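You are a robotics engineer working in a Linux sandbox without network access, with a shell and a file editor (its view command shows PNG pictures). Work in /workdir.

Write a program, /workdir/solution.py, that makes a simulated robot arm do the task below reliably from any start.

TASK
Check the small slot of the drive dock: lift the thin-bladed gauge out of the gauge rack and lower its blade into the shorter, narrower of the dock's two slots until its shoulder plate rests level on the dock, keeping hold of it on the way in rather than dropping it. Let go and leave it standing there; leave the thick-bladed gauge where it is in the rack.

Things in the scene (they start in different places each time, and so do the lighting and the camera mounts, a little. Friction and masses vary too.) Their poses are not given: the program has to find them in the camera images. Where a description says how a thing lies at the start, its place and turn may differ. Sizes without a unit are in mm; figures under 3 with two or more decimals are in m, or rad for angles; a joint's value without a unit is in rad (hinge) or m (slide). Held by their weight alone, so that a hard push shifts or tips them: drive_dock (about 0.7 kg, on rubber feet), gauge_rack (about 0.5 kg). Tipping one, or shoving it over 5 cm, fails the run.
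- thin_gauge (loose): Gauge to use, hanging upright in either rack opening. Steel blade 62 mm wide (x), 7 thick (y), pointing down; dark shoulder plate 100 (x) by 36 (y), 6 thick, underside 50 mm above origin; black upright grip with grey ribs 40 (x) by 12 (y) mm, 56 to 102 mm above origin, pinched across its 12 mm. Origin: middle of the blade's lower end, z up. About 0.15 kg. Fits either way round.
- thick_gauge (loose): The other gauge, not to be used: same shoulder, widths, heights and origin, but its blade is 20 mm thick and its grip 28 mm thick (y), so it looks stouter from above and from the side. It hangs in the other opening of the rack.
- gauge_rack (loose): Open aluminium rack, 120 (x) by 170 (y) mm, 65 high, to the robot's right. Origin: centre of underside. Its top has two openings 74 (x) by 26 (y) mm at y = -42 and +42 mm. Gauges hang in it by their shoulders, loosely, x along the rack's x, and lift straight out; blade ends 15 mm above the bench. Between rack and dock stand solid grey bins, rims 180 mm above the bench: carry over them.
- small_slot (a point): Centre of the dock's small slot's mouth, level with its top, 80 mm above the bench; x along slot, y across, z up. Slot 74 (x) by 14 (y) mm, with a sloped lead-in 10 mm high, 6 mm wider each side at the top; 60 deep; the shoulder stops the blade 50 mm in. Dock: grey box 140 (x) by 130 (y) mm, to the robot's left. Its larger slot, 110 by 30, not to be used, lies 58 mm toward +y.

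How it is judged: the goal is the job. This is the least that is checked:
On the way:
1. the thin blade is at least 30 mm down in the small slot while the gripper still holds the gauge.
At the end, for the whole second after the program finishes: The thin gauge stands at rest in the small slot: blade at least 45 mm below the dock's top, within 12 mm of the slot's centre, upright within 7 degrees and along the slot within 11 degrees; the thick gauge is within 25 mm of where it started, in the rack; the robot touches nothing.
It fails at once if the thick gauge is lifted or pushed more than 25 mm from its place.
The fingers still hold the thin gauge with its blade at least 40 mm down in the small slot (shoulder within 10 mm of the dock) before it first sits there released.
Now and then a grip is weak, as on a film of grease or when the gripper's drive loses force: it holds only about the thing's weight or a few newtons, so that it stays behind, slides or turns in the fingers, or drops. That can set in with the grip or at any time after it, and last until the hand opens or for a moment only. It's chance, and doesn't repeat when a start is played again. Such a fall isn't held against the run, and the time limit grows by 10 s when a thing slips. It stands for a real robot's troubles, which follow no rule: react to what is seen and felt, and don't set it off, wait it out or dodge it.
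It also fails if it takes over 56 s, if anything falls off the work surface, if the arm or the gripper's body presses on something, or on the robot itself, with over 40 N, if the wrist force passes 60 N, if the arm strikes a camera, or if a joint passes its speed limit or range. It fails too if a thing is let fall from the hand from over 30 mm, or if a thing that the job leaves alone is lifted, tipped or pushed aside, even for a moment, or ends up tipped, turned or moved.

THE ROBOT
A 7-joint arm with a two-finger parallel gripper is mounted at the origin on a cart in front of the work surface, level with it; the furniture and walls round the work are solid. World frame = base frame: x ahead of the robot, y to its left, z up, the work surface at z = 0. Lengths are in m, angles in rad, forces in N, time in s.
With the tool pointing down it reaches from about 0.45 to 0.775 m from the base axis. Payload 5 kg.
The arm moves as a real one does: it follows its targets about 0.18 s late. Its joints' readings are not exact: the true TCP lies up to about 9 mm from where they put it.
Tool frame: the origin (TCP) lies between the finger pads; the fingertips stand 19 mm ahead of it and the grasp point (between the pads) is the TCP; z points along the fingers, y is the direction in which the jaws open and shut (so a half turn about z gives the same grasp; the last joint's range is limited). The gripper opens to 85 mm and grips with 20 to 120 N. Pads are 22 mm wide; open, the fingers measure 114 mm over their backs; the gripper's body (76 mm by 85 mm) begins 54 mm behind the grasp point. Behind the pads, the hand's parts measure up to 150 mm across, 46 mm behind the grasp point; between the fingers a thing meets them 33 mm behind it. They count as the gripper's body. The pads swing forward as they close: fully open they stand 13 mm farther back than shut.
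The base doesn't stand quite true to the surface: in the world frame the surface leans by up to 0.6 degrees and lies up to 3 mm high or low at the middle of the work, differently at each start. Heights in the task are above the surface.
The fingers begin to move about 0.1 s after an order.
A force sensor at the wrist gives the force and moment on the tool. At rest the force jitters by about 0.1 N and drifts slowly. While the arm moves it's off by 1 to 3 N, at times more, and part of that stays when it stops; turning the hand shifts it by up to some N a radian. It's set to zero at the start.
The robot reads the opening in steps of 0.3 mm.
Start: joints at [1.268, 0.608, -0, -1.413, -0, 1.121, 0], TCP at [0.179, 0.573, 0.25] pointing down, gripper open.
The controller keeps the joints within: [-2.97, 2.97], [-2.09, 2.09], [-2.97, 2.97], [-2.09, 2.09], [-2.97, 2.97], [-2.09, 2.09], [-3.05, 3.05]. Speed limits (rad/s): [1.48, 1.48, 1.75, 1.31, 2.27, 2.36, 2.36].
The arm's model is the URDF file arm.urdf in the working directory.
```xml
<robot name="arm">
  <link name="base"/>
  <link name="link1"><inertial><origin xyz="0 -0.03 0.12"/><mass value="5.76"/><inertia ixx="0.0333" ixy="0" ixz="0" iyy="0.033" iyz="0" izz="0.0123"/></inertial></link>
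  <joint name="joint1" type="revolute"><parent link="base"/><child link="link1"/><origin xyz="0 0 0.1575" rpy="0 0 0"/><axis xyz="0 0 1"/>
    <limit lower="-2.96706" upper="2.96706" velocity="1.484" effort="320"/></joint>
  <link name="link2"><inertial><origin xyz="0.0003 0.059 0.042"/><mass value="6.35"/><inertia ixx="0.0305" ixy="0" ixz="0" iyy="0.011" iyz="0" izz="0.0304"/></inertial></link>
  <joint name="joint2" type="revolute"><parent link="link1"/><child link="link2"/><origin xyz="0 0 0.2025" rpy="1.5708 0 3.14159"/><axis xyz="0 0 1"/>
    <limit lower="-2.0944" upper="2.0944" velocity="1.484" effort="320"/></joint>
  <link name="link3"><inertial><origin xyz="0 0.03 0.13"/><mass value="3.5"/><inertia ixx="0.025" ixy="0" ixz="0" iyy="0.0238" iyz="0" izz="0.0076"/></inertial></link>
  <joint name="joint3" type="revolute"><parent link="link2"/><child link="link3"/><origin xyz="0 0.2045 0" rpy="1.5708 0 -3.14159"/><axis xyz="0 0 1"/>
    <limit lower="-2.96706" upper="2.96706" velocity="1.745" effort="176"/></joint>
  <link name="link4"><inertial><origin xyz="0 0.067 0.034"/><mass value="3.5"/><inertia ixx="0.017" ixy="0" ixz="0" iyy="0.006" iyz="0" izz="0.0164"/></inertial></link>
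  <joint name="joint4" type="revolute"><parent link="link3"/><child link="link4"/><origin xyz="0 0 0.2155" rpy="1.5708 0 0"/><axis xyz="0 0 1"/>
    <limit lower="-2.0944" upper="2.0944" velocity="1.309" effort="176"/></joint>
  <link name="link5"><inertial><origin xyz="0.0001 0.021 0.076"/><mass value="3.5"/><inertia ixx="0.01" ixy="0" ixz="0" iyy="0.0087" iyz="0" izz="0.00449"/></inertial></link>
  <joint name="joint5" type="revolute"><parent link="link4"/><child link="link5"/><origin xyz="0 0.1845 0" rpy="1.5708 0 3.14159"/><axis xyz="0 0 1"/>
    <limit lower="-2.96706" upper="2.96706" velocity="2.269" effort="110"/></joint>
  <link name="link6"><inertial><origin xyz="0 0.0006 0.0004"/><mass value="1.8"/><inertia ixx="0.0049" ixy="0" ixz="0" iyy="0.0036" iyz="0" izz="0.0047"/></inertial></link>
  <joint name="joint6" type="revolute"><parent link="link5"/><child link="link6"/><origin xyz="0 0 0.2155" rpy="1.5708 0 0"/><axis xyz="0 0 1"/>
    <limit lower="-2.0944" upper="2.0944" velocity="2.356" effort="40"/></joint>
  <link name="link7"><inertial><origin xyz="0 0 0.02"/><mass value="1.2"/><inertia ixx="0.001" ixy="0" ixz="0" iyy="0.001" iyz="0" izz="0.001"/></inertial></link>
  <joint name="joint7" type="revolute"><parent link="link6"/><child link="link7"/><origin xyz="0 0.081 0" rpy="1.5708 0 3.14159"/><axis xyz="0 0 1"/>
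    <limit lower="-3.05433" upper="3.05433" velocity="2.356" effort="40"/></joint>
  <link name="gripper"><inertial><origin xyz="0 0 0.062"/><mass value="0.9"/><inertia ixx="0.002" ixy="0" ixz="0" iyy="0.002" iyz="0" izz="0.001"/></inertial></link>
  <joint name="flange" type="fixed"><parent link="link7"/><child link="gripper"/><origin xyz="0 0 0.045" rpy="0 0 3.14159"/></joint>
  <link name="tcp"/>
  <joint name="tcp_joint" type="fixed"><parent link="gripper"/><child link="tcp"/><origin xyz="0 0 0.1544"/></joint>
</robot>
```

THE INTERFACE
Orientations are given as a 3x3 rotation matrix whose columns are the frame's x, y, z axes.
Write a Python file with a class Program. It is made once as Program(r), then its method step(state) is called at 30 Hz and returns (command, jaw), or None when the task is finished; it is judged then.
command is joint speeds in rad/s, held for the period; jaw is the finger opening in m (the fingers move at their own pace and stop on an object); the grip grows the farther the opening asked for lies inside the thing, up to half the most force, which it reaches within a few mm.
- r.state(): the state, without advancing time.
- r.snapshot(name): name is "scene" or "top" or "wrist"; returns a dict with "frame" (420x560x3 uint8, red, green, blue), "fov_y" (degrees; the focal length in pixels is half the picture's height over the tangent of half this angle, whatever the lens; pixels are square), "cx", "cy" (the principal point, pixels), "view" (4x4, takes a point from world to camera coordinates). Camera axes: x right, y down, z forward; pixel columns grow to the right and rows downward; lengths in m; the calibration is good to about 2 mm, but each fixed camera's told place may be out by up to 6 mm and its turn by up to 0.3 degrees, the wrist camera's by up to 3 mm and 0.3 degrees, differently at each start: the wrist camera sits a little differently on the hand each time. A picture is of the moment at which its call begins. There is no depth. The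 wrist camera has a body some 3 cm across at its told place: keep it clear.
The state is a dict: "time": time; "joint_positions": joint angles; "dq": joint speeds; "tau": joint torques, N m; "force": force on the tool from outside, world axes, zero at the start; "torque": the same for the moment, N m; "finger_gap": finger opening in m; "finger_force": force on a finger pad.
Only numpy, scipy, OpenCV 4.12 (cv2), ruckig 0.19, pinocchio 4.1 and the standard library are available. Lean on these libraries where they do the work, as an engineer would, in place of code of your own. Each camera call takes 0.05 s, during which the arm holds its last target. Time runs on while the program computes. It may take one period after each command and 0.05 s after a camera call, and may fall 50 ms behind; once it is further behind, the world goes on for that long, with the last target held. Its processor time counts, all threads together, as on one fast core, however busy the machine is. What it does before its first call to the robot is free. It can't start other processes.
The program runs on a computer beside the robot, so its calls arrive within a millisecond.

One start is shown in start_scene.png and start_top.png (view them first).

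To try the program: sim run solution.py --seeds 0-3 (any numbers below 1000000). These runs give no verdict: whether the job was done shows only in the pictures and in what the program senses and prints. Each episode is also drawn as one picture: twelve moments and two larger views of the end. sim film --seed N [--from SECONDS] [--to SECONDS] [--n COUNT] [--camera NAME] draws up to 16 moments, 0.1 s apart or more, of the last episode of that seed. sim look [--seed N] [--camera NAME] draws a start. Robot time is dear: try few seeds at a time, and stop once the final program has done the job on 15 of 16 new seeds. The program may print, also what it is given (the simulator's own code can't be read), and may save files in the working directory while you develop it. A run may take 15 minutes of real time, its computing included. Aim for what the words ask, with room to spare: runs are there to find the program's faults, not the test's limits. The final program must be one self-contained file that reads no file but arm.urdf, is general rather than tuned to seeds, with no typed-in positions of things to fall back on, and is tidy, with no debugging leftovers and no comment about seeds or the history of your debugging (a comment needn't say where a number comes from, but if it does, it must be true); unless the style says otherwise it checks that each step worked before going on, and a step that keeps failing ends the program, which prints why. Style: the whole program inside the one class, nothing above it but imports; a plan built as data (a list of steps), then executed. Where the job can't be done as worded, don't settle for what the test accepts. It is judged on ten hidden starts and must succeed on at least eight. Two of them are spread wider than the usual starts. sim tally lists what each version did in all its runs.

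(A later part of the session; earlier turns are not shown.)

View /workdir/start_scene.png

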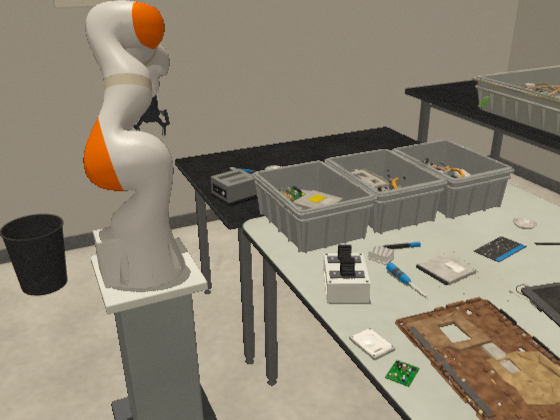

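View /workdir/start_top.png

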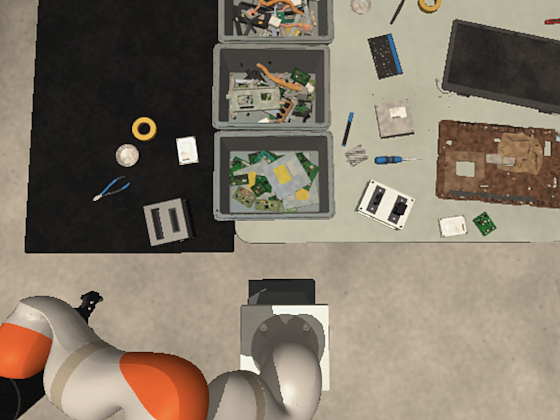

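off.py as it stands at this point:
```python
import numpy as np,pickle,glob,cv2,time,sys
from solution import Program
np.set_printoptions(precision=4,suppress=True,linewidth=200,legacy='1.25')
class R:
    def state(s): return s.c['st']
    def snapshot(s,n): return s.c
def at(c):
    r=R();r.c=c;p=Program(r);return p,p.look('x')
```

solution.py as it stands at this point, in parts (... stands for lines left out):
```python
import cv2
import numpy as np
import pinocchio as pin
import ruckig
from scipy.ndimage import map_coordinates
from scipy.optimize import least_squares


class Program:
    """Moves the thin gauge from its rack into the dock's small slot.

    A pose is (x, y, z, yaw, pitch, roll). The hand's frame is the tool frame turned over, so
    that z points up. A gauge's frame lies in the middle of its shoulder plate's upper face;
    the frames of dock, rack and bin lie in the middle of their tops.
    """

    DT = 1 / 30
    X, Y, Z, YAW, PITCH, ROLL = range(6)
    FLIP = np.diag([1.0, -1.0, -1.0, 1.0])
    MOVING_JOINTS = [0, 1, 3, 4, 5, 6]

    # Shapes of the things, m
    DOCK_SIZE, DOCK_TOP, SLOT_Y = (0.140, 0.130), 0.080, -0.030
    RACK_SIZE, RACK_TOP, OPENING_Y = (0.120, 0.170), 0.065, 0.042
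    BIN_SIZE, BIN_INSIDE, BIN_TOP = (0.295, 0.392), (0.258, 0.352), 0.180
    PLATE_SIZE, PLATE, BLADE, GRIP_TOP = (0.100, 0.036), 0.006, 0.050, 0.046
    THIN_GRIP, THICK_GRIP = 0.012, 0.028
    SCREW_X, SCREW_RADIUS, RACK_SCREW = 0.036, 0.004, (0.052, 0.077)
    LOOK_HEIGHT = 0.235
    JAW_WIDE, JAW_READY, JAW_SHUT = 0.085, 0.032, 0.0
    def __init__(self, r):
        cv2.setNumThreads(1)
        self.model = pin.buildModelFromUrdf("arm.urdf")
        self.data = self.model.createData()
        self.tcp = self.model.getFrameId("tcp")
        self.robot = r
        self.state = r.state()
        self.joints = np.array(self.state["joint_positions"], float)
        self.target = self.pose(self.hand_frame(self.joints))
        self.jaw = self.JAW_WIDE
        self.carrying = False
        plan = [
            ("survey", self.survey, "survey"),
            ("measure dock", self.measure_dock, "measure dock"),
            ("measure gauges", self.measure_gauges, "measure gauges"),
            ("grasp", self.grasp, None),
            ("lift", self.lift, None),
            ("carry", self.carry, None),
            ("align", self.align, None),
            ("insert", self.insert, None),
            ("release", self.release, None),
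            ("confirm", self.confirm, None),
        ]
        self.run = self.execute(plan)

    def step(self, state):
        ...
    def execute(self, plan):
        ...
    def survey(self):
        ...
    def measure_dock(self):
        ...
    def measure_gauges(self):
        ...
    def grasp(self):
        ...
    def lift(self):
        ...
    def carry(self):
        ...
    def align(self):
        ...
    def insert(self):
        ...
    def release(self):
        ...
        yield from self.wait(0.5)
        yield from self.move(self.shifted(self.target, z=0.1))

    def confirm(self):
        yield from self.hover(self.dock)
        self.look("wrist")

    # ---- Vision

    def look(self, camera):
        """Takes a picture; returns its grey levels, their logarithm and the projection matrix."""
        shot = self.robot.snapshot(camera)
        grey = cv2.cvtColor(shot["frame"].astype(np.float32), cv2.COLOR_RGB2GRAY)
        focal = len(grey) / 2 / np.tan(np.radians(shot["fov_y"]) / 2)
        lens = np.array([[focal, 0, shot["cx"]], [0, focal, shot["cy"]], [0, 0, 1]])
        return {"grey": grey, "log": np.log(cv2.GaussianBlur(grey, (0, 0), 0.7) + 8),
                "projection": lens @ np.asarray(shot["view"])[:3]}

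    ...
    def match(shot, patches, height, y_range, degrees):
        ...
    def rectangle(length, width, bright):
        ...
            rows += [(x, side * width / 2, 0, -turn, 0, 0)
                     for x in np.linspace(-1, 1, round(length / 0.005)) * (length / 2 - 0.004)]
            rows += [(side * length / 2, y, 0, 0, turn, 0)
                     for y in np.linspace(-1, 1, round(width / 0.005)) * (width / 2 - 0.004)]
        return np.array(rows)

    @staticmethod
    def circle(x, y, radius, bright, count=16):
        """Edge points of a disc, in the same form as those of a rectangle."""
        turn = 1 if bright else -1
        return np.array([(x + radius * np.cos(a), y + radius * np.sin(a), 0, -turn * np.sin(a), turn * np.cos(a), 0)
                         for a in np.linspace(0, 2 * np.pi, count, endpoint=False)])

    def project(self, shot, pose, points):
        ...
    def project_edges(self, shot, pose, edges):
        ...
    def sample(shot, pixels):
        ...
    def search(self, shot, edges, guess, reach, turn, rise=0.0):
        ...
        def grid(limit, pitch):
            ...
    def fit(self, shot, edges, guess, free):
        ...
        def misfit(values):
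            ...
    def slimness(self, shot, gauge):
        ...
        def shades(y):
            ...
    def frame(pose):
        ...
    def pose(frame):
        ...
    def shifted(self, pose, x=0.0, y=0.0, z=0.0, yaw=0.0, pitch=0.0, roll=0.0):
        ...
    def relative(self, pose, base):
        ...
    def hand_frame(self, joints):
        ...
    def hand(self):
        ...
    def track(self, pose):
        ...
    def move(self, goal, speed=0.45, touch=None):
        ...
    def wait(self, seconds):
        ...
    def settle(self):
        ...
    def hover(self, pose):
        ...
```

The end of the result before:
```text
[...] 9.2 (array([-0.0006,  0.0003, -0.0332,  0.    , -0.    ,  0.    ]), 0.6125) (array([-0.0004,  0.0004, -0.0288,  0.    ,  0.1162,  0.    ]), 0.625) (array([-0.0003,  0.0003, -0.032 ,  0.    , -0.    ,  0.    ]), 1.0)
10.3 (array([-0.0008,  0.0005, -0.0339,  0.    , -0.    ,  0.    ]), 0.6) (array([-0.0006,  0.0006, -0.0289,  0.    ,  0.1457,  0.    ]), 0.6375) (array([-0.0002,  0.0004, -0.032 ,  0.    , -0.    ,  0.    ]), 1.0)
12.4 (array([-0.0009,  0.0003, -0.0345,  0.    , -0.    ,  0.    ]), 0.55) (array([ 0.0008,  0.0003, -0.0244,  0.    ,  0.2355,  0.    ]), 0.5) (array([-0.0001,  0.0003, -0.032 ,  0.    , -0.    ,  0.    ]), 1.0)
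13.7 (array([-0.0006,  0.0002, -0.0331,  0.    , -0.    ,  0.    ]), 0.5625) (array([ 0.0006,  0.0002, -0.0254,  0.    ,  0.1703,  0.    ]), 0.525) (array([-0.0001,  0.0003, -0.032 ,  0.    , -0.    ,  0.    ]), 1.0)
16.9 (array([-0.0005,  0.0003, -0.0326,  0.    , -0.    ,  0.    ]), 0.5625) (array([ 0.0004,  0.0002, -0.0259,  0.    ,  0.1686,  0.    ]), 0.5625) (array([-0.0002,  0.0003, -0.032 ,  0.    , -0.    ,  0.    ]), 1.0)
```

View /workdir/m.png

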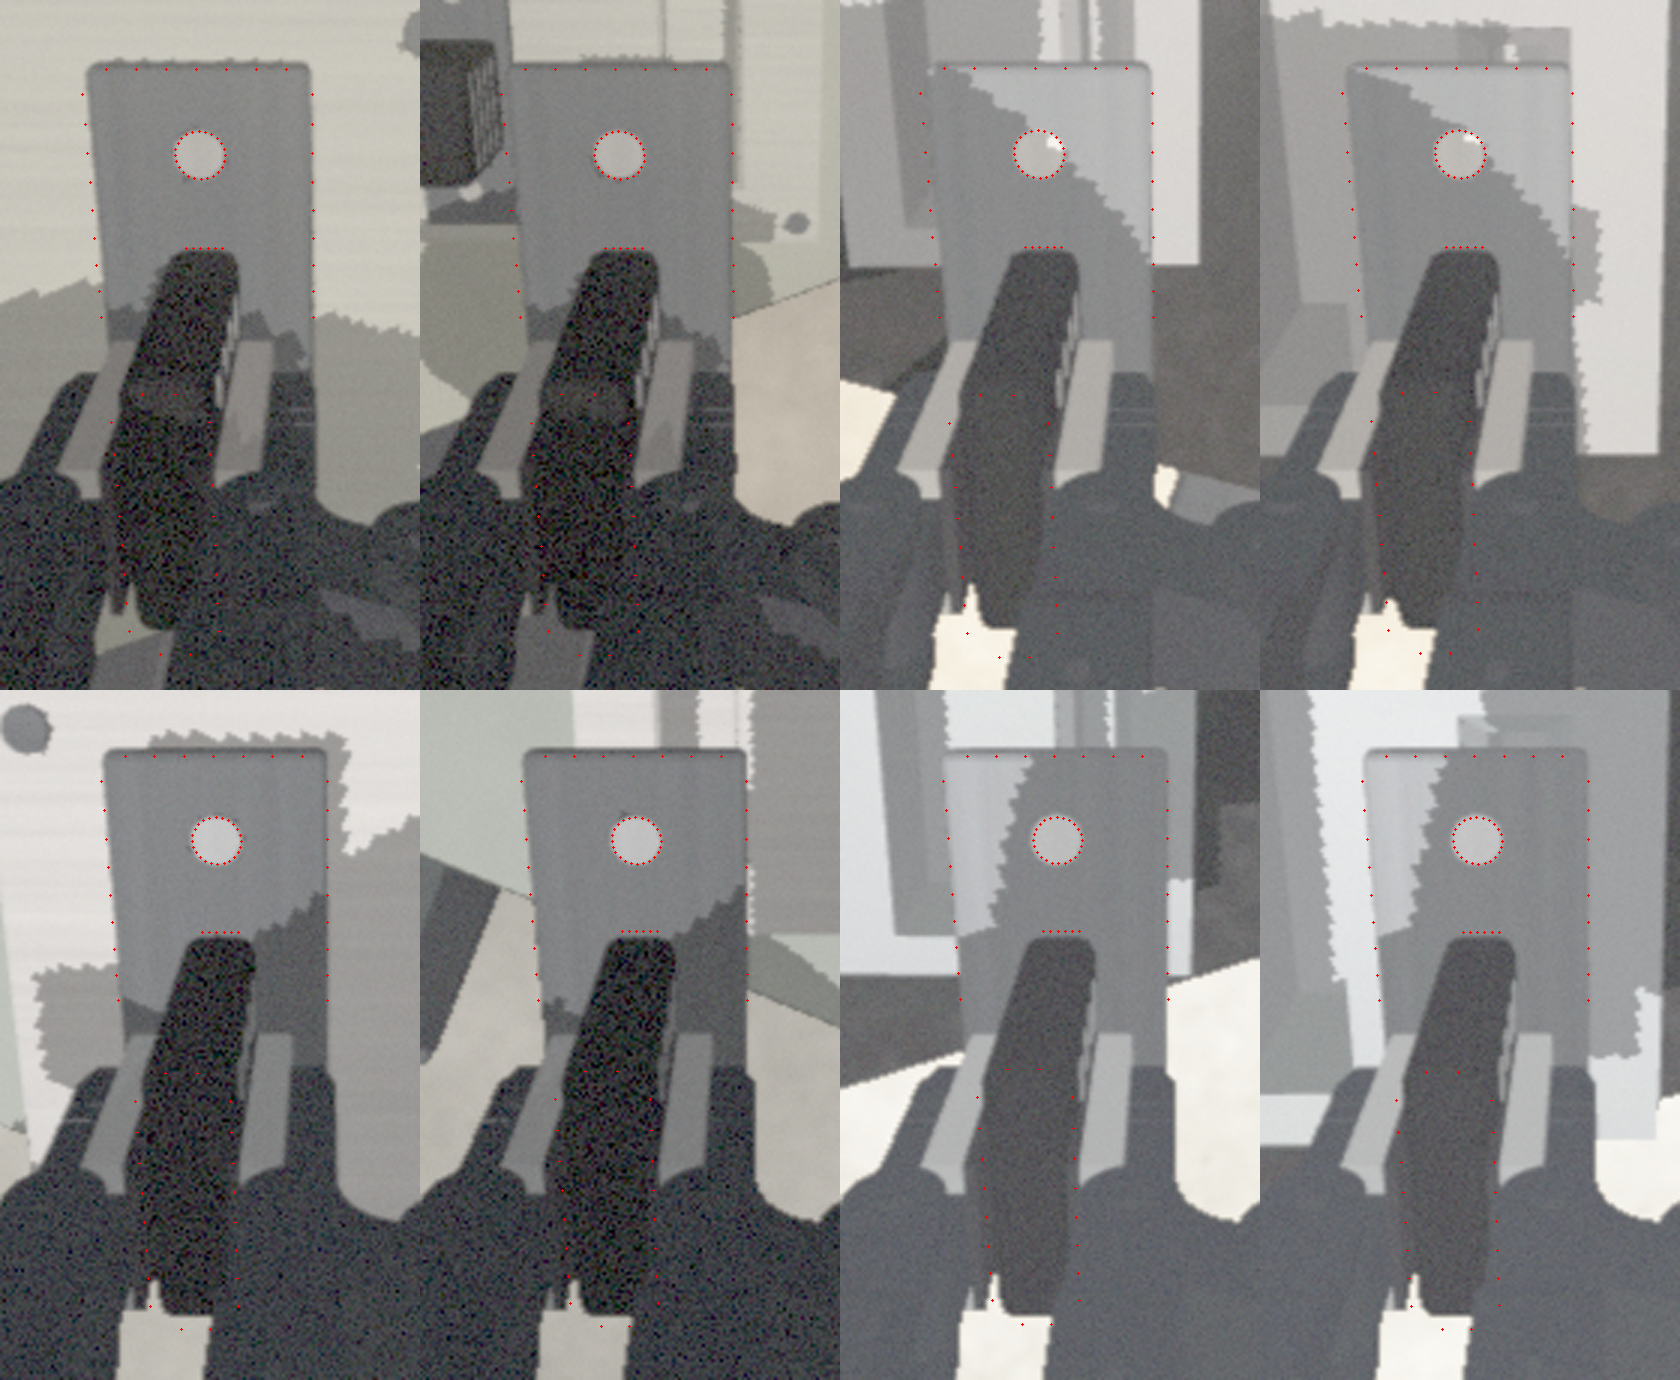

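```bash
cd /workdir; cat > head.txt <<'E'
from collections import Counter

import cv2
import numpy as np
import pinocchio as pin
import ruckig
from scipy.ndimage import map_coordinates
from scipy.optimize import least_squares


class Program:
    """Moves the thin gauge from its rack into the dock's small slot.

    A pose is (x, y, z, yaw, pitch, roll). The hand's frame is the tool frame turned over, so
    that z points up. A gauge's frame lies in the middle of its shoulder plate's upper face;
    the frames of dock, rack and bin lie in the middle of their tops.

    Each step of the plan is a generator that yields joint speeds and returns None if it
    worked, or else the reason why it did not.
    """

    DT = 1 / 30
    X, Y, Z, YAW, PITCH, ROLL = range(6)
    FLIP = np.diag([1.0, -1.0, -1.0, 1.0])
    MOVING_JOINTS = [0, 1, 3, 4, 5, 6]
    MAX_FAILURES = 4

    # Shapes of the things, m
    DOCK_SIZE, DOCK_TOP = (0.140, 0.130), 0.080
    SMALL_MOUTH, SMALL_Y, LARGE_MOUTH, LARGE_Y = (0.086, 0.026), -0.030, (0.110, 0.030), 0.028
    RACK_SIZE, RACK_TOP, OPENINGS_Y = (0.120, 0.170), 0.065, (-0.042, 0.042)
    BIN_SIZE, BIN_INSIDE, BIN_TOP = (0.295, 0.392), (0.258, 0.352), 0.180
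    PLATE_SIZE, PLATE, BLADE, GRIP_TOP, THIN_GRIP = (0.100, 0.036), 0.006, 0.050, 0.046, 0.012
    SCREW_X, SCREW_RADIUS, RACK_SCREW = 0.036, 0.004, (0.052, 0.077, 0.0045)

    # Handling: m, rad, N
    LOOK_HEIGHT, BIN_MARGIN = 0.235, 0.040
    VIEWPOINTS = [(-0.025, 0.0), (-0.040, 0.025), (-0.040, -0.020), (-0.060, 0.010)]
    JAW_READY, JAW_SHUT = 0.032, 0.0
    DEEP_HOLD, HIGH_HOLD = 0.028, 0.038
    ROOM_AT_RACK, ROOM_AT_DOCK, MAX_LEAN = 0.072, 0.062, 0.085
    TOUCH, FIRM_GRIP = 6.0, 30.0

    def __init__(self, r):
        cv2.setNumThreads(1)
        self.model = pin.buildModelFromUrdf("arm.urdf")
        self.data = self.model.createData()
        self.tcp = self.model.getFrameId("tcp")
        self.front_screw, rear_screw = (self.circle(x, 0, self.SCREW_RADIUS, bright=True)
                                        for x in (self.SCREW_X, -self.SCREW_X))
        self.plate_edges = self.rectangle(*self.PLATE_SIZE, bright=False)
        self.gauge_edges = np.vstack([self.plate_edges, self.front_screw, rear_screw])

        self.robot = r
        self.state = r.state()
        self.joints = np.array(self.state["joint_positions"], float)
        self.target = self.hand()
        self.jaw = self.JAW_READY
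        self.rest_force = np.zeros(3)
        self.dock = self.slot = self.rack = self.gauge = None
        self.hold = self.rack_lean = self.dock_lean = None
        self.grasped = self.held = None  # the gauge's pose in the hand, as grasped and as last seen
        self.failures = Counter()

        # Name, action, and where to go on after a failure: with the gauge in hand, and without.
        plan = [
            ("survey", self.survey, None, "survey"),
            ("measure dock", self.measure_dock, None, "measure dock"),
            ("find gauge", self.find_gauge, None, "find gauge"),
            ("grasp", self.grasp, "find gauge", "find gauge"),
            ("lift", self.lift, "find gauge", "find gauge"),
            ("carry", self.carry, "carry", "find gauge"),
            ("align", self.align, "align", "find gauge"),
            ("insert", self.insert, "insert", "find gauge"),
            ("release", self.release, "release", "release"),
            ("confirm", self.confirm, None, "find gauge"),
        ]
        self.run = self.execute(plan)

    def step(self, state):
        self.state = state
        speeds = next(self.run, None)
        return None if speeds is None else (speeds, self.jaw)

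    def execute(self, plan):
        names, index = [entry[0] for entry in plan], 0
        while index < len(plan):
            name, action, if_holding, if_empty = plan[index]
            problem = yield from action()
            if problem is None:
                index += 1
                continue
            self.failures[name] += 1
            resume = if_holding if self.holding() else if_empty
            if resume is None or self.failures[name] >= self.MAX_FAILURES:
                print(f"Giving up at '{name}': {problem}.")
                return
            print(f"'{name}' failed: {problem}; going on from '{resume}'.")
            index = names.index(resume)
        print("The thin gauge stands in the small slot.")

    # ---- Steps

    def survey(self):
        """Finds dock, rack and the bin between them from above, and sees how much room the hand has."""
        yield from self.settle()
        shot = self.look("top")
        dock = [(0, *np.add(self.DOCK_SIZE, 0.02), 0), (0, *self.DOCK_SIZE, 1),
                (self.SMALL_Y, *self.SMALL_MOUTH, 0.3), (self.LARGE_Y, *self.LARGE_MOUTH, 0.3)]
        rack = [(0, *self.RACK_SIZE, 1)]
        for y in self.OPENINGS_Y:
            rack += [(y, *self.PLATE_SIZE, 0.3), (y, 0.040, 0.024, 0)]
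        rim = [(0, *self.BIN_SIZE, 1), (0, *self.BIN_INSIDE, 0), (0, *np.subtract(self.BIN_INSIDE, 0.028), np.nan)]
        dock_score, self.dock = self.match(shot, dock, self.DOCK_TOP, (0.0, 0.8), range(-180, 180, 6))
        rack_score, self.rack = self.match(shot, rack, self.RACK_TOP, (-0.8, 0.0), range(-90, 90, 6))
        if min(dock_score, rack_score) < 0.5:
            return "the top camera does not show both dock and rack"
        _, rim = self.match(shot, rim, self.BIN_TOP, (-0.4, 0.4), range(-4, 5, 2))
        slot_y = self.shifted(self.dock, y=self.SMALL_Y)[self.Y]
        opening_y = self.shifted(self.rack, y=max(self.OPENINGS_Y))[self.Y]
        dock_lack = self.ROOM_AT_DOCK - (slot_y - rim[self.Y] - self.BIN_SIZE[1] / 2)
        rack_lack = self.ROOM_AT_RACK - (rim[self.Y] - opening_y - self.BIN_SIZE[1] / 2)
        self.hold = self.HIGH_HOLD if max(dock_lack, rack_lack) > -0.010 else self.DEEP_HOLD
        self.dock_lean = -np.clip(dock_lack / 0.13, 0, self.MAX_LEAN)
        self.rack_lean = np.clip(rack_lack / 0.11, 0, self.MAX_LEAN)

    def measure_dock(self):
        yield from self.hover(self.dock, self.failures["measure dock"])
        dock = self.see_dock(self.look("wrist"))
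        if dock is None:
            return "the wrist camera does not show the dock's outline"
        self.dock, self.slot = dock, self.facing_out(self.shifted(dock, y=self.SMALL_Y))

    def find_gauge(self):
        """Looks for the thin gauge in the rack, or in the dock if the hand has lost it there."""
        at_dock = self.gauge is not None and self.on_dock_side(self.target)
        problem = yield from self.release()
        if problem:
            return problem
        yield from self.hover(self.dock if at_dock else self.rack, self.failures["find gauge"])
        shot = self.look("wrist")
        gauge = self.see_gauge_in_dock(shot) if at_dock else self.see_gauge_in_rack(shot)
        if gauge is None:
            return f"no thin gauge stands upright in the {'dock' if at_dock else 'rack'}"
        self.gauge = self.facing_out(gauge)

    def grasp(self):
        if self.on_dock_side(self.gauge):
            lean = self.dock_lean
        else:
            lean = self.rack_lean if self.gauge[self.Y] > self.rack[self.Y] else 0.0
        hand = self.shifted(self.shifted(self.gauge, roll=lean), z=self.hold)
        yield from self.move(self.shifted(hand, z=0.100))
        yield from self.move(self.shifted(hand, z=self.GRIP_TOP + 0.028 - self.hold))
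        yield from self.settle()
        if (yield from self.move(hand, 0.035, self.touching)):
            return "the hand met something on its way down"
        yield from self.settle()
        self.jaw = self.JAW_SHUT
        yield from self.wait(0.4)
        if not self.firm():
            return f"the fingers shut to {self.state['finger_gap']:.4f} m with {self.state['finger_force']:.0f} N"
        shot = self.look("wrist", self.hand())
        _, guess = self.search(shot, self.front_screw, np.array([0, 0, -self.hold, 0, 0, 0]), (0.006, 0.006, 0))
        self.grasped, share = self.fit(shot, self.front_screw, guess, [self.X, self.Y])
        self.held = self.grasped
        if share < 0.6:
            return "the gauge does not sit squarely in the fingers"

    def lift(self):
        """Draws the gauge straight up, and sets it back if it does not follow the hand."""
        start = self.target.copy()
        yield from self.move(self.shifted(start, z=0.025), stop=lambda: not self.firm())
        yield from self.wait(0.2)
        if self.firm() and self.see_held() and not self.slipped():
            top = self.shifted(start, z=self.BLADE + 0.015)
            if not self.on_dock_side(start):
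                top = self.shifted(start, z=self.carry_height() - start[self.Z])
            yield from self.move(top, stop=lambda: not self.firm())
            if self.firm() and self.see_held() and not self.slipped():
                return None
        if self.holding():
            yield from self.set_back(start)
        return "the gauge slipped in the fingers"

    def carry(self):
        goal = self.slot.copy()
        goal[self.Z] = self.target[self.Z]
        if (yield from self.move(goal, stop=lambda: not self.holding())):
            return "the gauge fell from the fingers"

    def align(self):
        """Brings the blade's end to rest just over the slot, allowing for how the gauge sits in the hand."""
        for _ in range(3):
            self.see_held()
            goal = self.hand_at_slot(self.BLADE + (0.020 if self.slipped() else 0.012))
            if np.linalg.norm(goal[:3] - self.target[:3]) < 0.003:
                break
            if (yield from self.move(goal, stop=lambda: not self.holding())):
                return "the gauge fell from the fingers"
            yield from self.settle()
        if not self.see_held():
            return "the gauge is not to be seen in the hand"

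    def insert(self):
        """Lowers the blade until the shoulder is felt and seen to rest on the dock."""
        def stop():
            return self.touching() or not self.holding()

        stopped = False
        for height, speed in ((0.020, 0.030), (0.005, 0.020), (-0.005, 0.007)):
            goal = self.hand_at_slot(height)
            if not stopped and goal[self.Z] < self.target[self.Z]:
                stopped = yield from self.move(goal, min(speed, 0.014) if self.slipped() else speed, stop)
                push = self.state["force"] - self.rest_force
                self.see_held()
        yield from self.wait(0.2)
        if not self.holding():
            return "the gauge fell from the fingers"
        self.see_held()
        gap = self.shifted(self.hand(), *self.held)[self.Z] - self.PLATE - self.slot[self.Z]
        if gap < (0.006 if self.slipped() else 0.004):
            return None
        self.slot[:2] += 0.002 * push[:2] / max(np.linalg.norm(push[:2]), 3.0)
        yield from self.move(self.hand_at_slot(gap + 0.005), 0.05)
        yield from self.settle()
        return f"the gauge stuck {gap * 1000:.0f} mm short"

    def release(self):
        """Opens the fingers and draws the hand up clear of gauge and bins."""
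        self.jaw = self.JAW_READY
        if self.state["finger_gap"] < self.JAW_READY - 0.003:
            yield from self.wait(0.5)
        if self.state["finger_gap"] < self.JAW_READY - 0.003:
            return "the fingers do not open"
        yield from self.move(self.shifted(self.target, z=max(0.0, self.LOOK_HEIGHT - self.target[self.Z])), 0.2)

    def confirm(self):
        for viewpoint in range(2):
            yield from self.hover(self.dock, viewpoint)
            gauge = self.see_gauge_in_dock(self.look("wrist"))
            if gauge is not None and np.linalg.norm(gauge[:2] - self.slot[:2]) < 0.009:
                return None
        return "the gauge does not stand in the small slot"

    # ---- The gauge in the hand

    def holding(self):
        return self.jaw == self.JAW_SHUT and self.state["finger_gap"] > self.THIN_GRIP - 0.004

    def firm(self):
        return abs(self.state["finger_gap"] - self.THIN_GRIP) < 0.003 and self.state["finger_force"] > self.FIRM_GRIP

    def slipped(self):
        return np.linalg.norm(self.held[:3] - self.grasped[:3]) > 0.002

    def touching(self):
        return np.linalg.norm(self.state["force"] - self.rest_force) > self.TOUCH

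    def on_dock_side(self, pose):
        return np.linalg.norm(pose[:2] - self.dock[:2]) < np.linalg.norm(pose[:2] - self.rack[:2])

    def carry_height(self):
        bench = max(self.dock[self.Z] - self.DOCK_TOP, self.rack[self.Z] - self.RACK_TOP)
        return bench + self.BIN_TOP + self.BIN_MARGIN + self.BLADE + self.PLATE + self.hold

    def hand_at_slot(self, height):
        """The hand's pose that puts the shoulder this high over the slot; any lean is about the slot's throat."""
        throat = self.shifted(self.slot, z=-0.030, roll=self.dock_lean)
        gauge = self.shifted(throat, z=0.030 + self.PLATE + height)
        return self.pose(self.frame(gauge) @ np.linalg.inv(self.frame(self.held)))

    def set_back(self, start):
        """Lowers a slipping gauge to where it was grasped with the hand at `start`."""
        home = self.shifted(start, *self.grasped)
        yield from self.settle()
        for height, speed in ((self.BLADE + 0.020, 0.2), (0.020, 0.03), (0.006, 0.015), (-0.002, 0.008)):
            self.see_held()
            goal = self.pose(self.frame(self.shifted(home, z=height)) @ np.linalg.inv(self.frame(self.held)))
            if goal[self.Z] >= self.target[self.Z]:
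                continue
            if height > self.BLADE:
                yield from self.move(goal, speed)
                yield from self.settle()
            elif (yield from self.move(goal, speed, lambda: self.touching() or not self.holding())):
                break
        yield from self.settle()

    # ---- Seeing the things

    def see_dock(self, shot):
        outline = self.rectangle(*self.DOCK_SIZE, bright=True)
        _, guess = self.search(shot, outline, self.dock, (0.03, 0.03, 0), turn=0.09)
        dock, share = self.fit(shot, outline, guess, [self.X, self.Y, self.Z, self.YAW])
        if share < 0.6 or abs(dock[self.Z] - self.DOCK_TOP) > 0.022:
            return None
        mouths = np.vstack([self.rectangle(*self.SMALL_MOUTH, bright=False, y=self.SMALL_Y),
                            self.rectangle(*self.LARGE_MOUTH, bright=False, y=self.LARGE_Y)])
        return max((dock, self.shifted(dock, yaw=np.pi)), key=lambda pose: self.search(shot, mouths, pose)[0])

    def see_gauge_in_rack(self, shot):
        """Measures the rack by its corner screws, and returns the slimmer of the gauges in it."""
        x, y, radius = self.RACK_SCREW
        screws = np.vstack([self.circle(i * x, j * y, radius, bright=False) for i in (-1, 1) for j in (-1, 1)])
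        plates = [self.rectangle(*self.PLATE_SIZE, bright=False, y=y, z=self.PLATE) for y in self.OPENINGS_Y]
        _, guess = self.search(shot, np.vstack([screws, *plates])[::2], self.rack, (0.03, 0.03, 0), turn=0.12)
        _, guess = self.search(shot, screws, guess, (0.008, 0.008, 0.014), turn=0.03)
        rack, share = self.fit(shot, screws, guess, [self.X, self.Y, self.Z, self.YAW])
        if share < 0.55 or abs(rack[self.Z] - self.RACK_TOP) > 0.022:
            return None
        self.rack = rack
        return self.see_thin_gauge(shot, rack, self.OPENINGS_Y)

    def see_gauge_in_dock(self, shot):
        return self.see_thin_gauge(shot, self.dock, (self.SMALL_Y, self.LARGE_Y))

    def see_thin_gauge(self, shot, holder, openings):
        """The thin gauge's pose, if it hangs in one of the openings of rack or dock."""
        gauges = []
        for y in openings:
            guess = self.facing_out(self.shifted(holder, y=y, z=self.PLATE))
            _, guess = self.search(shot, self.gauge_edges, guess, (0.020, 0.012, 0), turn=0.24)
            gauge, share = self.fit(shot, self.gauge_edges, guess, [self.X, self.Y, self.YAW])
            if share > 0.45 and self.search(shot, self.front_screw, gauge)[0] > 0.5:
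                gauges.append(gauge)
        gauges.sort(key=lambda gauge: -self.slimness(shot, gauge))
        if holder is self.dock:
            return gauges[0] if gauges else None
        if len(gauges) == 2 and self.slimness(shot, gauges[0]) > 1.5 * self.slimness(shot, gauges[1]):
            return gauges[0]
        return None

    def see_held(self):
        """Updates the gauge's pose in the hand from its front screw; False if that is not in sight.

        Between the flat pads the gauge is taken to slide along its length and turn about the pads' middle.
        """
        shot = self.look("wrist", self.hand())
        still, share = self.fit(shot, self.front_screw, self.grasped, [self.X, self.Y])
        if share > 0.7 and np.linalg.norm(still - self.grasped) < 0.0005:
            self.held = self.grasped
            return True
        _, guess = self.search(shot, self.front_screw, self.grasped, (0.024, 0, 0.040))
        moved, share = self.fit(shot, self.front_screw, guess, [self.X, self.Z])
        if share < 0.6:
            return False
        pivot = self.shifted(self.grasped, z=self.hold)
        ahead, _, up = moved[:3] + [self.SCREW_X, 0, 0] - pivot[:3]
        drop = np.sqrt(max(ahead ** 2 + up ** 2 - self.SCREW_X ** 2, 0.018 ** 2))
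        pitch = np.arctan2(-up, ahead) - np.arctan2(drop, self.SCREW_X)
        self.held = self.shifted(self.shifted(pivot, pitch=pitch), z=-drop)
        return True

    def slimness(self, shot, gauge):
        """How much the shade changes across what would be the top of a thick grip."""
        def shades(y):
            points = np.array([(x, y, self.GRIP_TOP) for x in np.linspace(-0.014, 0.014, 15)])
            return self.sample(shot, self.project(shot, gauge, points))

        middle = np.median([shades(y) for y in (-0.002, 0, 0.002)])
        return max(abs(np.median([shades(side * y) for y in (0.009, 0.010, 0.011)]) - middle) for side in (-1, 1))

E
python3 - <<'E'
import re
s=open('solution.py').read()
t=s[s.index('    # ---- Vision'):]
def rep(a,b):
    global t
    assert a in t,a
    t=t.replace(a,b)
def fn(name,new):
    global t
    m=re.search(r'    def %s\(.*?(?=\n    (def |@|# ----)|\Z)'%name,t,re.S);t=t[:m.start()]+new+t[m.end()+(0 if new else 1):]
rep('# ---- Vision','# ---- Picture tools')
fn('look','''    def look(self, camera, base=(0, 0, 0, 0, 0, 0)):
        """Takes a picture: its grey levels, their logarithm, and the projection from the frame `base`."""
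        shot = self.robot.snapshot(camera)
        grey = cv2.cvtColor(shot["frame"].astype(np.float32), cv2.COLOR_RGB2GRAY)
        focal = len(grey) / 2 / np.tan(np.radians(shot["fov_y"]) / 2)
        lens = np.array([[focal, 0, shot["cx"]], [0, focal, shot["cy"]], [0, 0, 1]])
        return {"grey": grey, "log": np.log(cv2.GaussianBlur(grey, (0, 0), 0.7) + 8),
                "projection": lens @ np.asarray(shot["view"])[:3] @ self.frame(base)}
''')
fn('rectangle','''    def rectangle(length, width, bright, y=0.0, z=0.0):
        """Edge points of a rectangle as rows of (point, tangent), the brighter side to the left."""
        rows = []
        for side in (-1, 1):
            turn = side if bright else -side
            rows += [(u, y + side * width / 2, z, -turn, 0, 0)
                     for u in np.linspace(-1, 1, round(length / 0.005)) * (length / 2 - 0.004)]
            rows += [(side * length / 2, y + v, z, 0, turn, 0)
                     for v in np.linspace(-1, 1, round(width / 0.005)) * (width / 2 - 0.004)]
        return np.array(rows)
''')
rep('bright, count=16','bright');rep('2 * np.pi, count,','2 * np.pi, 24,')
fn('search','''    def search(self, shot, edges, guess, reach=(0, 0, 0), turn=0.0):
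        """The best score, from -1 to 1, of the edges on a grid of poses round the guess, and its pose."""
        def grid(limit, pitch):
            return np.arange(-round(limit / pitch), round(limit / pitch) + 1) * pitch

        shifts = np.stack(np.meshgrid(*[grid(limit, 0.002) for limit in reach]), -1).reshape(-1, 3)
        found = []
        for yaw in grid(turn, 0.03):
            pose = self.shifted(guess, yaw=yaw)
            across = 2 * self.project_edges(shot, pose, edges)[1]
            pixels = self.project(shot, pose, edges[:, :3] + shifts[:, None])
            contrast = self.sample(shot, pixels + across) - self.sample(shot, pixels - across)
            scores = np.clip(contrast / 0.25, -1, 1).mean(1)
            found.append((scores.max(), self.shifted(pose, *shifts[scores.argmax()])))
        return max(found, key=lambda f: f[0])
''')
fn('slimness','')
fn('relative','''    def facing_out(self, pose):
        """The pose or its half turn, whichever has x pointing away from the robot."""
        return pose if np.cos(pose[self.YAW]) >= 0 else self.shifted(pose, yaw=np.pi)
''')
fn('move','''    def move(self, goal, speed=0.45, stop=None):
        """Moves the hand in a straight line. Halts and returns True as soon as `stop()` is true."""
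        order = ruckig.InputParameter(6)
        order.current_position, order.target_position = list(self.target), list(goal)
        order.max_velocity = [speed] * 3 + [1.0] * 3
        order.max_acceleration = [1.0] * 3 + [3.0] * 3
        order.max_jerk = [6.0] * 3 + [20.0] * 3
        order.synchronization = ruckig.Synchronization.Phase
        planner, point = ruckig.Ruckig(6, self.DT), ruckig.OutputParameter(6)
        result, stopped = ruckig.Result.Working, False
        while result == ruckig.Result.Working:
            result = planner.update(order, point)
            point.pass_to_input(order)
            yield from self.track(point.new_position)
            if stop and not stopped and stop():
                if speed <= 0.05:
                    # The arm lags its target: take the target back to where the arm is.
                    yield from self.track(self.hand())
                    return True
                order.control_interface, stopped = ruckig.ControlInterface.Velocity, True
        return stopped
''')
fn('hover','''    def hover(self, pose, viewpoint):
        """Brings the wrist camera to rest over a thing."""
        goal = self.shifted(self.facing_out(pose), *self.VIEWPOINTS[viewpoint])
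        goal[self.Z] = self.LOOK_HEIGHT
        yield from self.move(goal)
        yield from self.settle()
''')
open('solution.py','w').write(open('head.txt').read()+t)
E
cat > t5.py <<'E'
from off import *
def ex(f):
    o=pickle.load(open(f,'rb'))
    if 'shots' in o: return o['shots']
    return [dict(o[k],st=o['log'][0][0]) for k in('top','dock0','rack0')]
for f in sorted(glob.glob(sys.argv[1])):
    S=ex(f);p,_=at(S[0]);t=time.time();list(p.survey());print(f,p.hold,p.dock_lean,p.rack_lean)
    _,s=at(S[1]);d=p.see_dock(s)
    m=np.vstack([p.rectangle(*p.SMALL_MOUTH,False,y=p.SMALL_Y),p.rectangle(*p.LARGE_MOUTH,False,y=p.LARGE_Y)])
    print('  dock',d-p.dock,[round(float(p.search(s,m,q)[0]),2) for q in(d,p.shifted(d,yaw=np.pi))]);p.dock=d
    fit=p.fit;sh=[]
    def F(*a): r=fit(*a);sh.append(round(r[1],2));return r
    p.fit=F;sl=p.slimness;SL=set()
    def G(*a): r=sl(*a);SL.add(round(float(r),2));return r
    p.slimness=G
    _,s=at(S[2]);r0=p.rack;g=p.see_gauge_in_rack(s);print('  rack',p.rack-r0,g,sh,SL)
    if len(S)>3:
        sh.clear();_,s=at(S[-1]);g=p.see_gauge_in_dock(s);print('  end',None if g is None else p.pose(np.linalg.inv(p.frame(p.shifted(d,y=-.03)))@p.frame(g)),sh)
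E
python3 t5.py 'd/[hr]_*'
```

```text
d/h_1799215394.495.pkl 0.028 -0.0 0.0
  dock [ 0.0109  0.0091  0.0036  0.007  -0.      0.    ] [0.65, 0.25]
  rack [ 0.0039  0.0011  0.0092 -0.0432 -0.      0.    ] [ 0.5316 -0.3149  0.0802  0.2719 -0.      0.    ] [0.94, 0.84, 0.83] {0.05, 1.36}
d/h_1799215406.900.pkl 0.038 -0.06153846153846117 0.0
  dock [ 0.0163 -0.0061  0.0052 -0.0042 -0.      0.    ] [0.85, 0.33]
  rack [ 0.0103 -0.0142  0.0012  0.0151  0.      0.    ] [ 0.5435 -0.4007  0.0722 -0.7148  0.      0.    ] [0.99, 0.87, 0.97] {0.16, 1.78}
d/h_1799215420.513.pkl 0.038 -0.0 0.0
  dock [ 0.0064  0.001   0.0043 -0.0075 -0.      0.    ] [0.69, 0.32]
  rack [ 0.0003 -0.0078  0.0018 -0.0236 -0.      0.    ] [ 0.4672 -0.247   0.0728  0.2963 -0.      0.    ] [1.0, 0.83, 0.88] {0.05, 1.65}
d/r_1799217005.078.pkl 0.028 -0.0 0.0
  dock [ 0.009  -0.001   0.0036 -0.0071 -0.      0.    ] [0.95, 0.26]
  rack [ 0.0077 -0.01    0.0057  0.0183  0.      0.    ] [ 0.4998 -0.4647  0.0767 -0.3997  0.      0.    ] [0.99, 0.95, 0.9] {0.73, 0.05}
  end [-0.0003  0.0032  0.006  -0.0015  0.      0.    ] [0.9, 0.19]
d/r_1799217005.083.pkl 0.028 -0.0 0.0
  dock [ 0.0029  0.0005  0.0089 -0.0321  0.      0.    ] [0.57, 0.23]
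  rack [-0.0019 -0.0065  0.006  -0.0009 -0.      0.    ] [ 0.4791 -0.3036  0.077   0.4207 -0.      0.    ] [1.0, 0.81, 0.91] {0.06, 1.82}
  end [-0.0002  0.0014  0.006   0.0007 -0.      0.    ] [0.9, 0.28]
```

```bash
cd /workdir; python3 - <<'E'
s=open('solution.py').read()
def rep(a,b):
    global s
    assert s.count(a)==1,a
    s=s.replace(a,b)
rep('''        shot = self.look("wrist", self.hand())
        _, guess''','''        shot = self.look("wrist")
        shot["projection"] = self.hand_projection = shot["projection"] @ self.frame(self.hand())
        _, guess''')
rep('''self.look("wrist", self.hand())''','''dict(self.look("wrist"), projection=self.hand_projection)''')
rep(', base=(0, 0, 0, 0, 0, 0)','');rep('the projection from the frame `base`','the projection matrix');rep(' @ self.frame(base)','')
rep('''        self.failures = Counter()''','''        self.hand_projection = None  # from the hand's frame to the wrist camera's picture
        self.failures = Counter()''')
open('solution.py','w').write(s)
E
cat >> wrap.py <<'E'
    def see_held(s):
        o = super().see_held()
        if not o or s.held is not s.grasped: print('  held', round(s.state['time'], 2), o, s.held - s.grasped, round(s.state['finger_force'], 1))
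        return o
    def insert(s):
        o = yield from super().insert()
        print('  seat', round(s.state['time'], 2), (s.shifted(s.hand(), *s.held) - s.slot)[:3], s.state['force'].round(1), 'grasped', s.grasped[:3], 'lean', round(s.rack_lean, 3), round(s.dock_lean, 3))
        return o
    def see_gauge_in_dock(s, shot):
        g = super().see_gauge_in_dock(shot)
        print('  in dock', None if g is None else s.pose(np.linalg.inv(s.frame(s.slot)) @ s.frame(g))[:4])
        return g
E
cat solution.py wrap.py > dev.py; sim run dev.py --seeds 20-24
```

```text
seed 20: ran (21.72 s, 0.32 s of it while the program computed)
  peaks (forces smoothed over 0.04 s; joint_speed as a share of its limit): {'wrist_N': 12.0, 'joint_speed': 0.65}
  printed:
      seat 17.93 [0.0002 0.0001 0.0075] [0.8 0.1 2.8] grasped [ 0.      0.0008 -0.028 ] lean 0.0 -0.0
      in dock [-0.0003  0.0014  0.006  -0.0021]
    The thin gauge stands in the small slot.
    d/r_1799217286.429.pkl
seed 21: ran (21.87 s, 0.3 s of it while the program computed)
  peaks (forces smoothed over 0.04 s; joint_speed as a share of its limit): {'wrist_N': 12.36, 'joint_speed': 0.7}
  printed:
      seat 18.04 [0.0001 0.     0.007 ] [-0.3 -0.1  3.3] grasped [-0.001   0.0009 -0.028 ] lean 0.0 -0.0
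      in dock [ 0.      0.0005  0.006  -0.0002]
    The thin gauge stands in the small slot.
    d/r_1799217286.392.pkl
seed 22: ran (22.26 s, 0.29 s of it while the program computed)
  peaks (forces smoothed over 0.04 s; joint_speed as a share of its limit): {'wrist_N': 12.33, 'joint_speed': 0.66}
  printed:
      seat 18.43 [0.0001 0.     0.0063] [-0.1  0.4  2.1] grasped [-0.0015  0.0007 -0.028 ] lean 0.0 -0.0
      in dock [0.001  0.0008 0.006  0.0022]
    The thin gauge stands in the small slot.
    d/r_1799217286.390.pkl
seed 23: ran (22.53 s, 0.3 s of it while the program computed)
  peaks (forces smoothed over 0.04 s; joint_speed as a share of its limit): {'wrist_N': 13.54, 'joint_speed': 0.72}
  printed:
      seat 18.71 [0.0001 0.     0.0064] [-1.  -0.7  3.1] grasped [-0.0007  0.0007 -0.028 ] lean 0.0 -0.0
      in dock [-0.0004  0.0003  0.006   0.002 ]
    The thin gauge stands in the small slot.
    d/r_1799217286.439.pkl
seed 24: ran (21.55 s, 0.32 s of it while the program computed)
  peaks (forces smoothed over 0.04 s; joint_speed as a share of its limit): {'wrist_N': 14.13, 'joint_speed': 0.6}
  printed:
      seat 17.83 [0.0001 0.0023 0.0069] [-0.9 -0.1  4.4] grasped [-0.0017  0.0038 -0.038 ] lean 0.0 -0.062
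      in dock [ 0.0009  0.0031  0.006  -0.0039]
    The thin gauge stands in the small slot.
    d/r_1799217303.465.pkl
seed 20 drawn, picture: /workdir/pics/film_11_20.png
seed 21 drawn, picture: /workdir/pics/film_11_21.png
seed 22 drawn, picture: /workdir/pics/film_11_22.png
seed 23 drawn, picture: /workdir/pics/film_11_23.png
seed 24 drawn, picture: /workdir/pics/film_11_24.png
5 run
```

View /workdir/pics/film_11_24.png

```bash
cd /workdir; sim run dev.py --seeds 4,15,28,33,41,47
```

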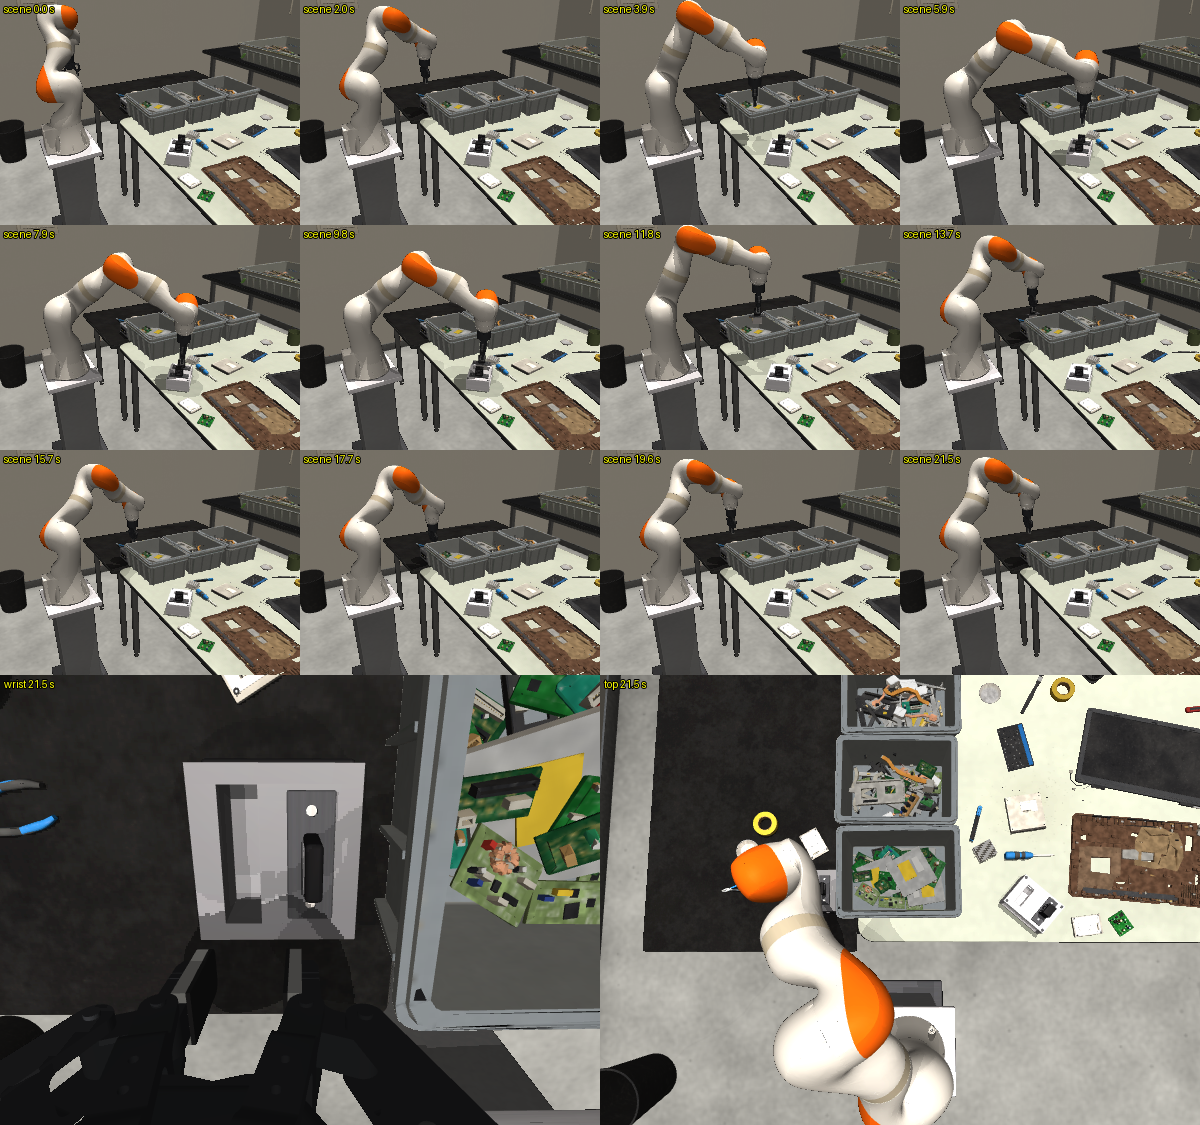

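```text
seed 4: ran (21.69 s, 0.33 s of it while the program computed)
  peaks (forces smoothed over 0.04 s; joint_speed as a share of its limit): {'wrist_N': 15.4, 'joint_speed': 0.64}
  printed:
      seat 17.88 [ 0.0001 -0.      0.0065] [0.3 0.7 3.6] grasped [-0.0007  0.0011 -0.038 ] lean 0.083 -0.0
      in dock [-0.0004  0.0008  0.006   0.0038]
    The thin gauge stands in the small slot.
    d/r_1799217333.321.pkl
seed 15: ran (22.92 s, 0.32 s of it while the program computed)
  peaks (forces smoothed over 0.04 s; joint_speed as a share of its limit): {'wrist_N': 5.25, 'joint_speed': 0.66}
  printed:
      held 18.81 True [-0.0003  0.      0.0045  0.      0.0109  0.    ] 35.3
      held 19.06 True [-0.0003  0.      0.005   0.      0.011   0.    ] 35.3
      seat 19.06 [-0.0002  0.0001  0.0062] [-0.5 -1.5  3.6] grasped [-0.0001  0.0038 -0.028 ] lean 0.0 -0.0
      in dock [-0.001   0.001   0.006  -0.0003]
    The thin gauge stands in the small slot.
    d/r_1799217333.325.pkl
seed 28: ran (22.1 s, 0.33 s of it while the program computed)
  peaks (forces smoothed over 0.04 s; joint_speed as a share of its limit): {'wrist_N': 11.5, 'joint_speed': 0.62}
  printed:
      seat 18.27 [0.0001 0.0001 0.0063] [ 0.  -0.1  2.6] grasped [-0.001   0.0024 -0.028 ] lean 0.0 -0.0
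      in dock [ 0.0006  0.0006  0.006  -0.0021]
    The thin gauge stands in the small slot.
    d/r_1799217333.247.pkl
seed 33: ran (22.91 s, 0.31 s of it while the program computed)
  peaks (forces smoothed over 0.04 s; joint_speed as a share of its limit): {'wrist_N': 10.54, 'joint_speed': 0.77}
  printed:
      seat 19.11 [ 0.0002 -0.      0.0063] [ 0.1 -0.   1.8] grasped [-0.0006  0.0009 -0.028 ] lean 0.0 -0.0
      in dock [ 0.0001  0.0008  0.006  -0.0053]
    The thin gauge stands in the small slot.
    d/r_1799217333.059.pkl
seed 41: ran (22.31 s, 0.28 s of it while the program computed)
  peaks (forces smoothed over 0.04 s; joint_speed as a share of its limit): {'wrist_N': 11.89, 'joint_speed': 0.68}
  printed:
      seat 18.57 [0.0001 0.0002 0.0058] [-0.4 -0.1  2.6] grasped [-0.0002  0.001  -0.028 ] lean 0.0 -0.0
      in dock [ 0.0001  0.0007  0.006  -0.0011]
    The thin gauge stands in the small slot.
    d/r_1799217352.188.pkl
seed 47: ran (30.2 s, 0.5 s of it while the program computed)
  peaks (forces smoothed over 0.04 s; joint_speed as a share of its limit): {'wrist_N': 11.37, 'joint_speed': 0.76}
  printed:
      held 9.97 True [-0.0001  0.     -0.0113  0.      0.0015  0.    ] 9.8
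      held 9.97 True [-0.      0.     -0.0113  0.      0.0001  0.    ] 9.8
      held 9.97 True [-0.      0.     -0.0114  0.      0.0003  0.    ] 9.8
      held 9.97 True [-0.      0.     -0.0114  0.      0.0005  0.    ] 9.8
    'lift' failed: the gauge slipped in the fingers; going on from 'find gauge'.
      seat 26.38 [0.0001 0.0001 0.0061] [-0.6  0.4  3. ] grasped [ 0.0001  0.0015 -0.028 ] lean 0.0 -0.0
      in dock [-0.0002  0.0002  0.006   0.0013]
    The thin gauge stands in the small slot.
    d/r_1799217352.973.pkl
seed 4 drawn, picture: /workdir/pics/film_17_4.png
seed 15 drawn, picture: /workdir/pics/film_17_15.png
seed 28 drawn, picture: /workdir/pics/film_17_28.png
seed 33 drawn, picture: /workdir/pics/film_17_33.png
seed 41 drawn, picture: /workdir/pics/film_17_41.png
seed 47 drawn, picture: /workdir/pics/film_17_47.png
6 run
```

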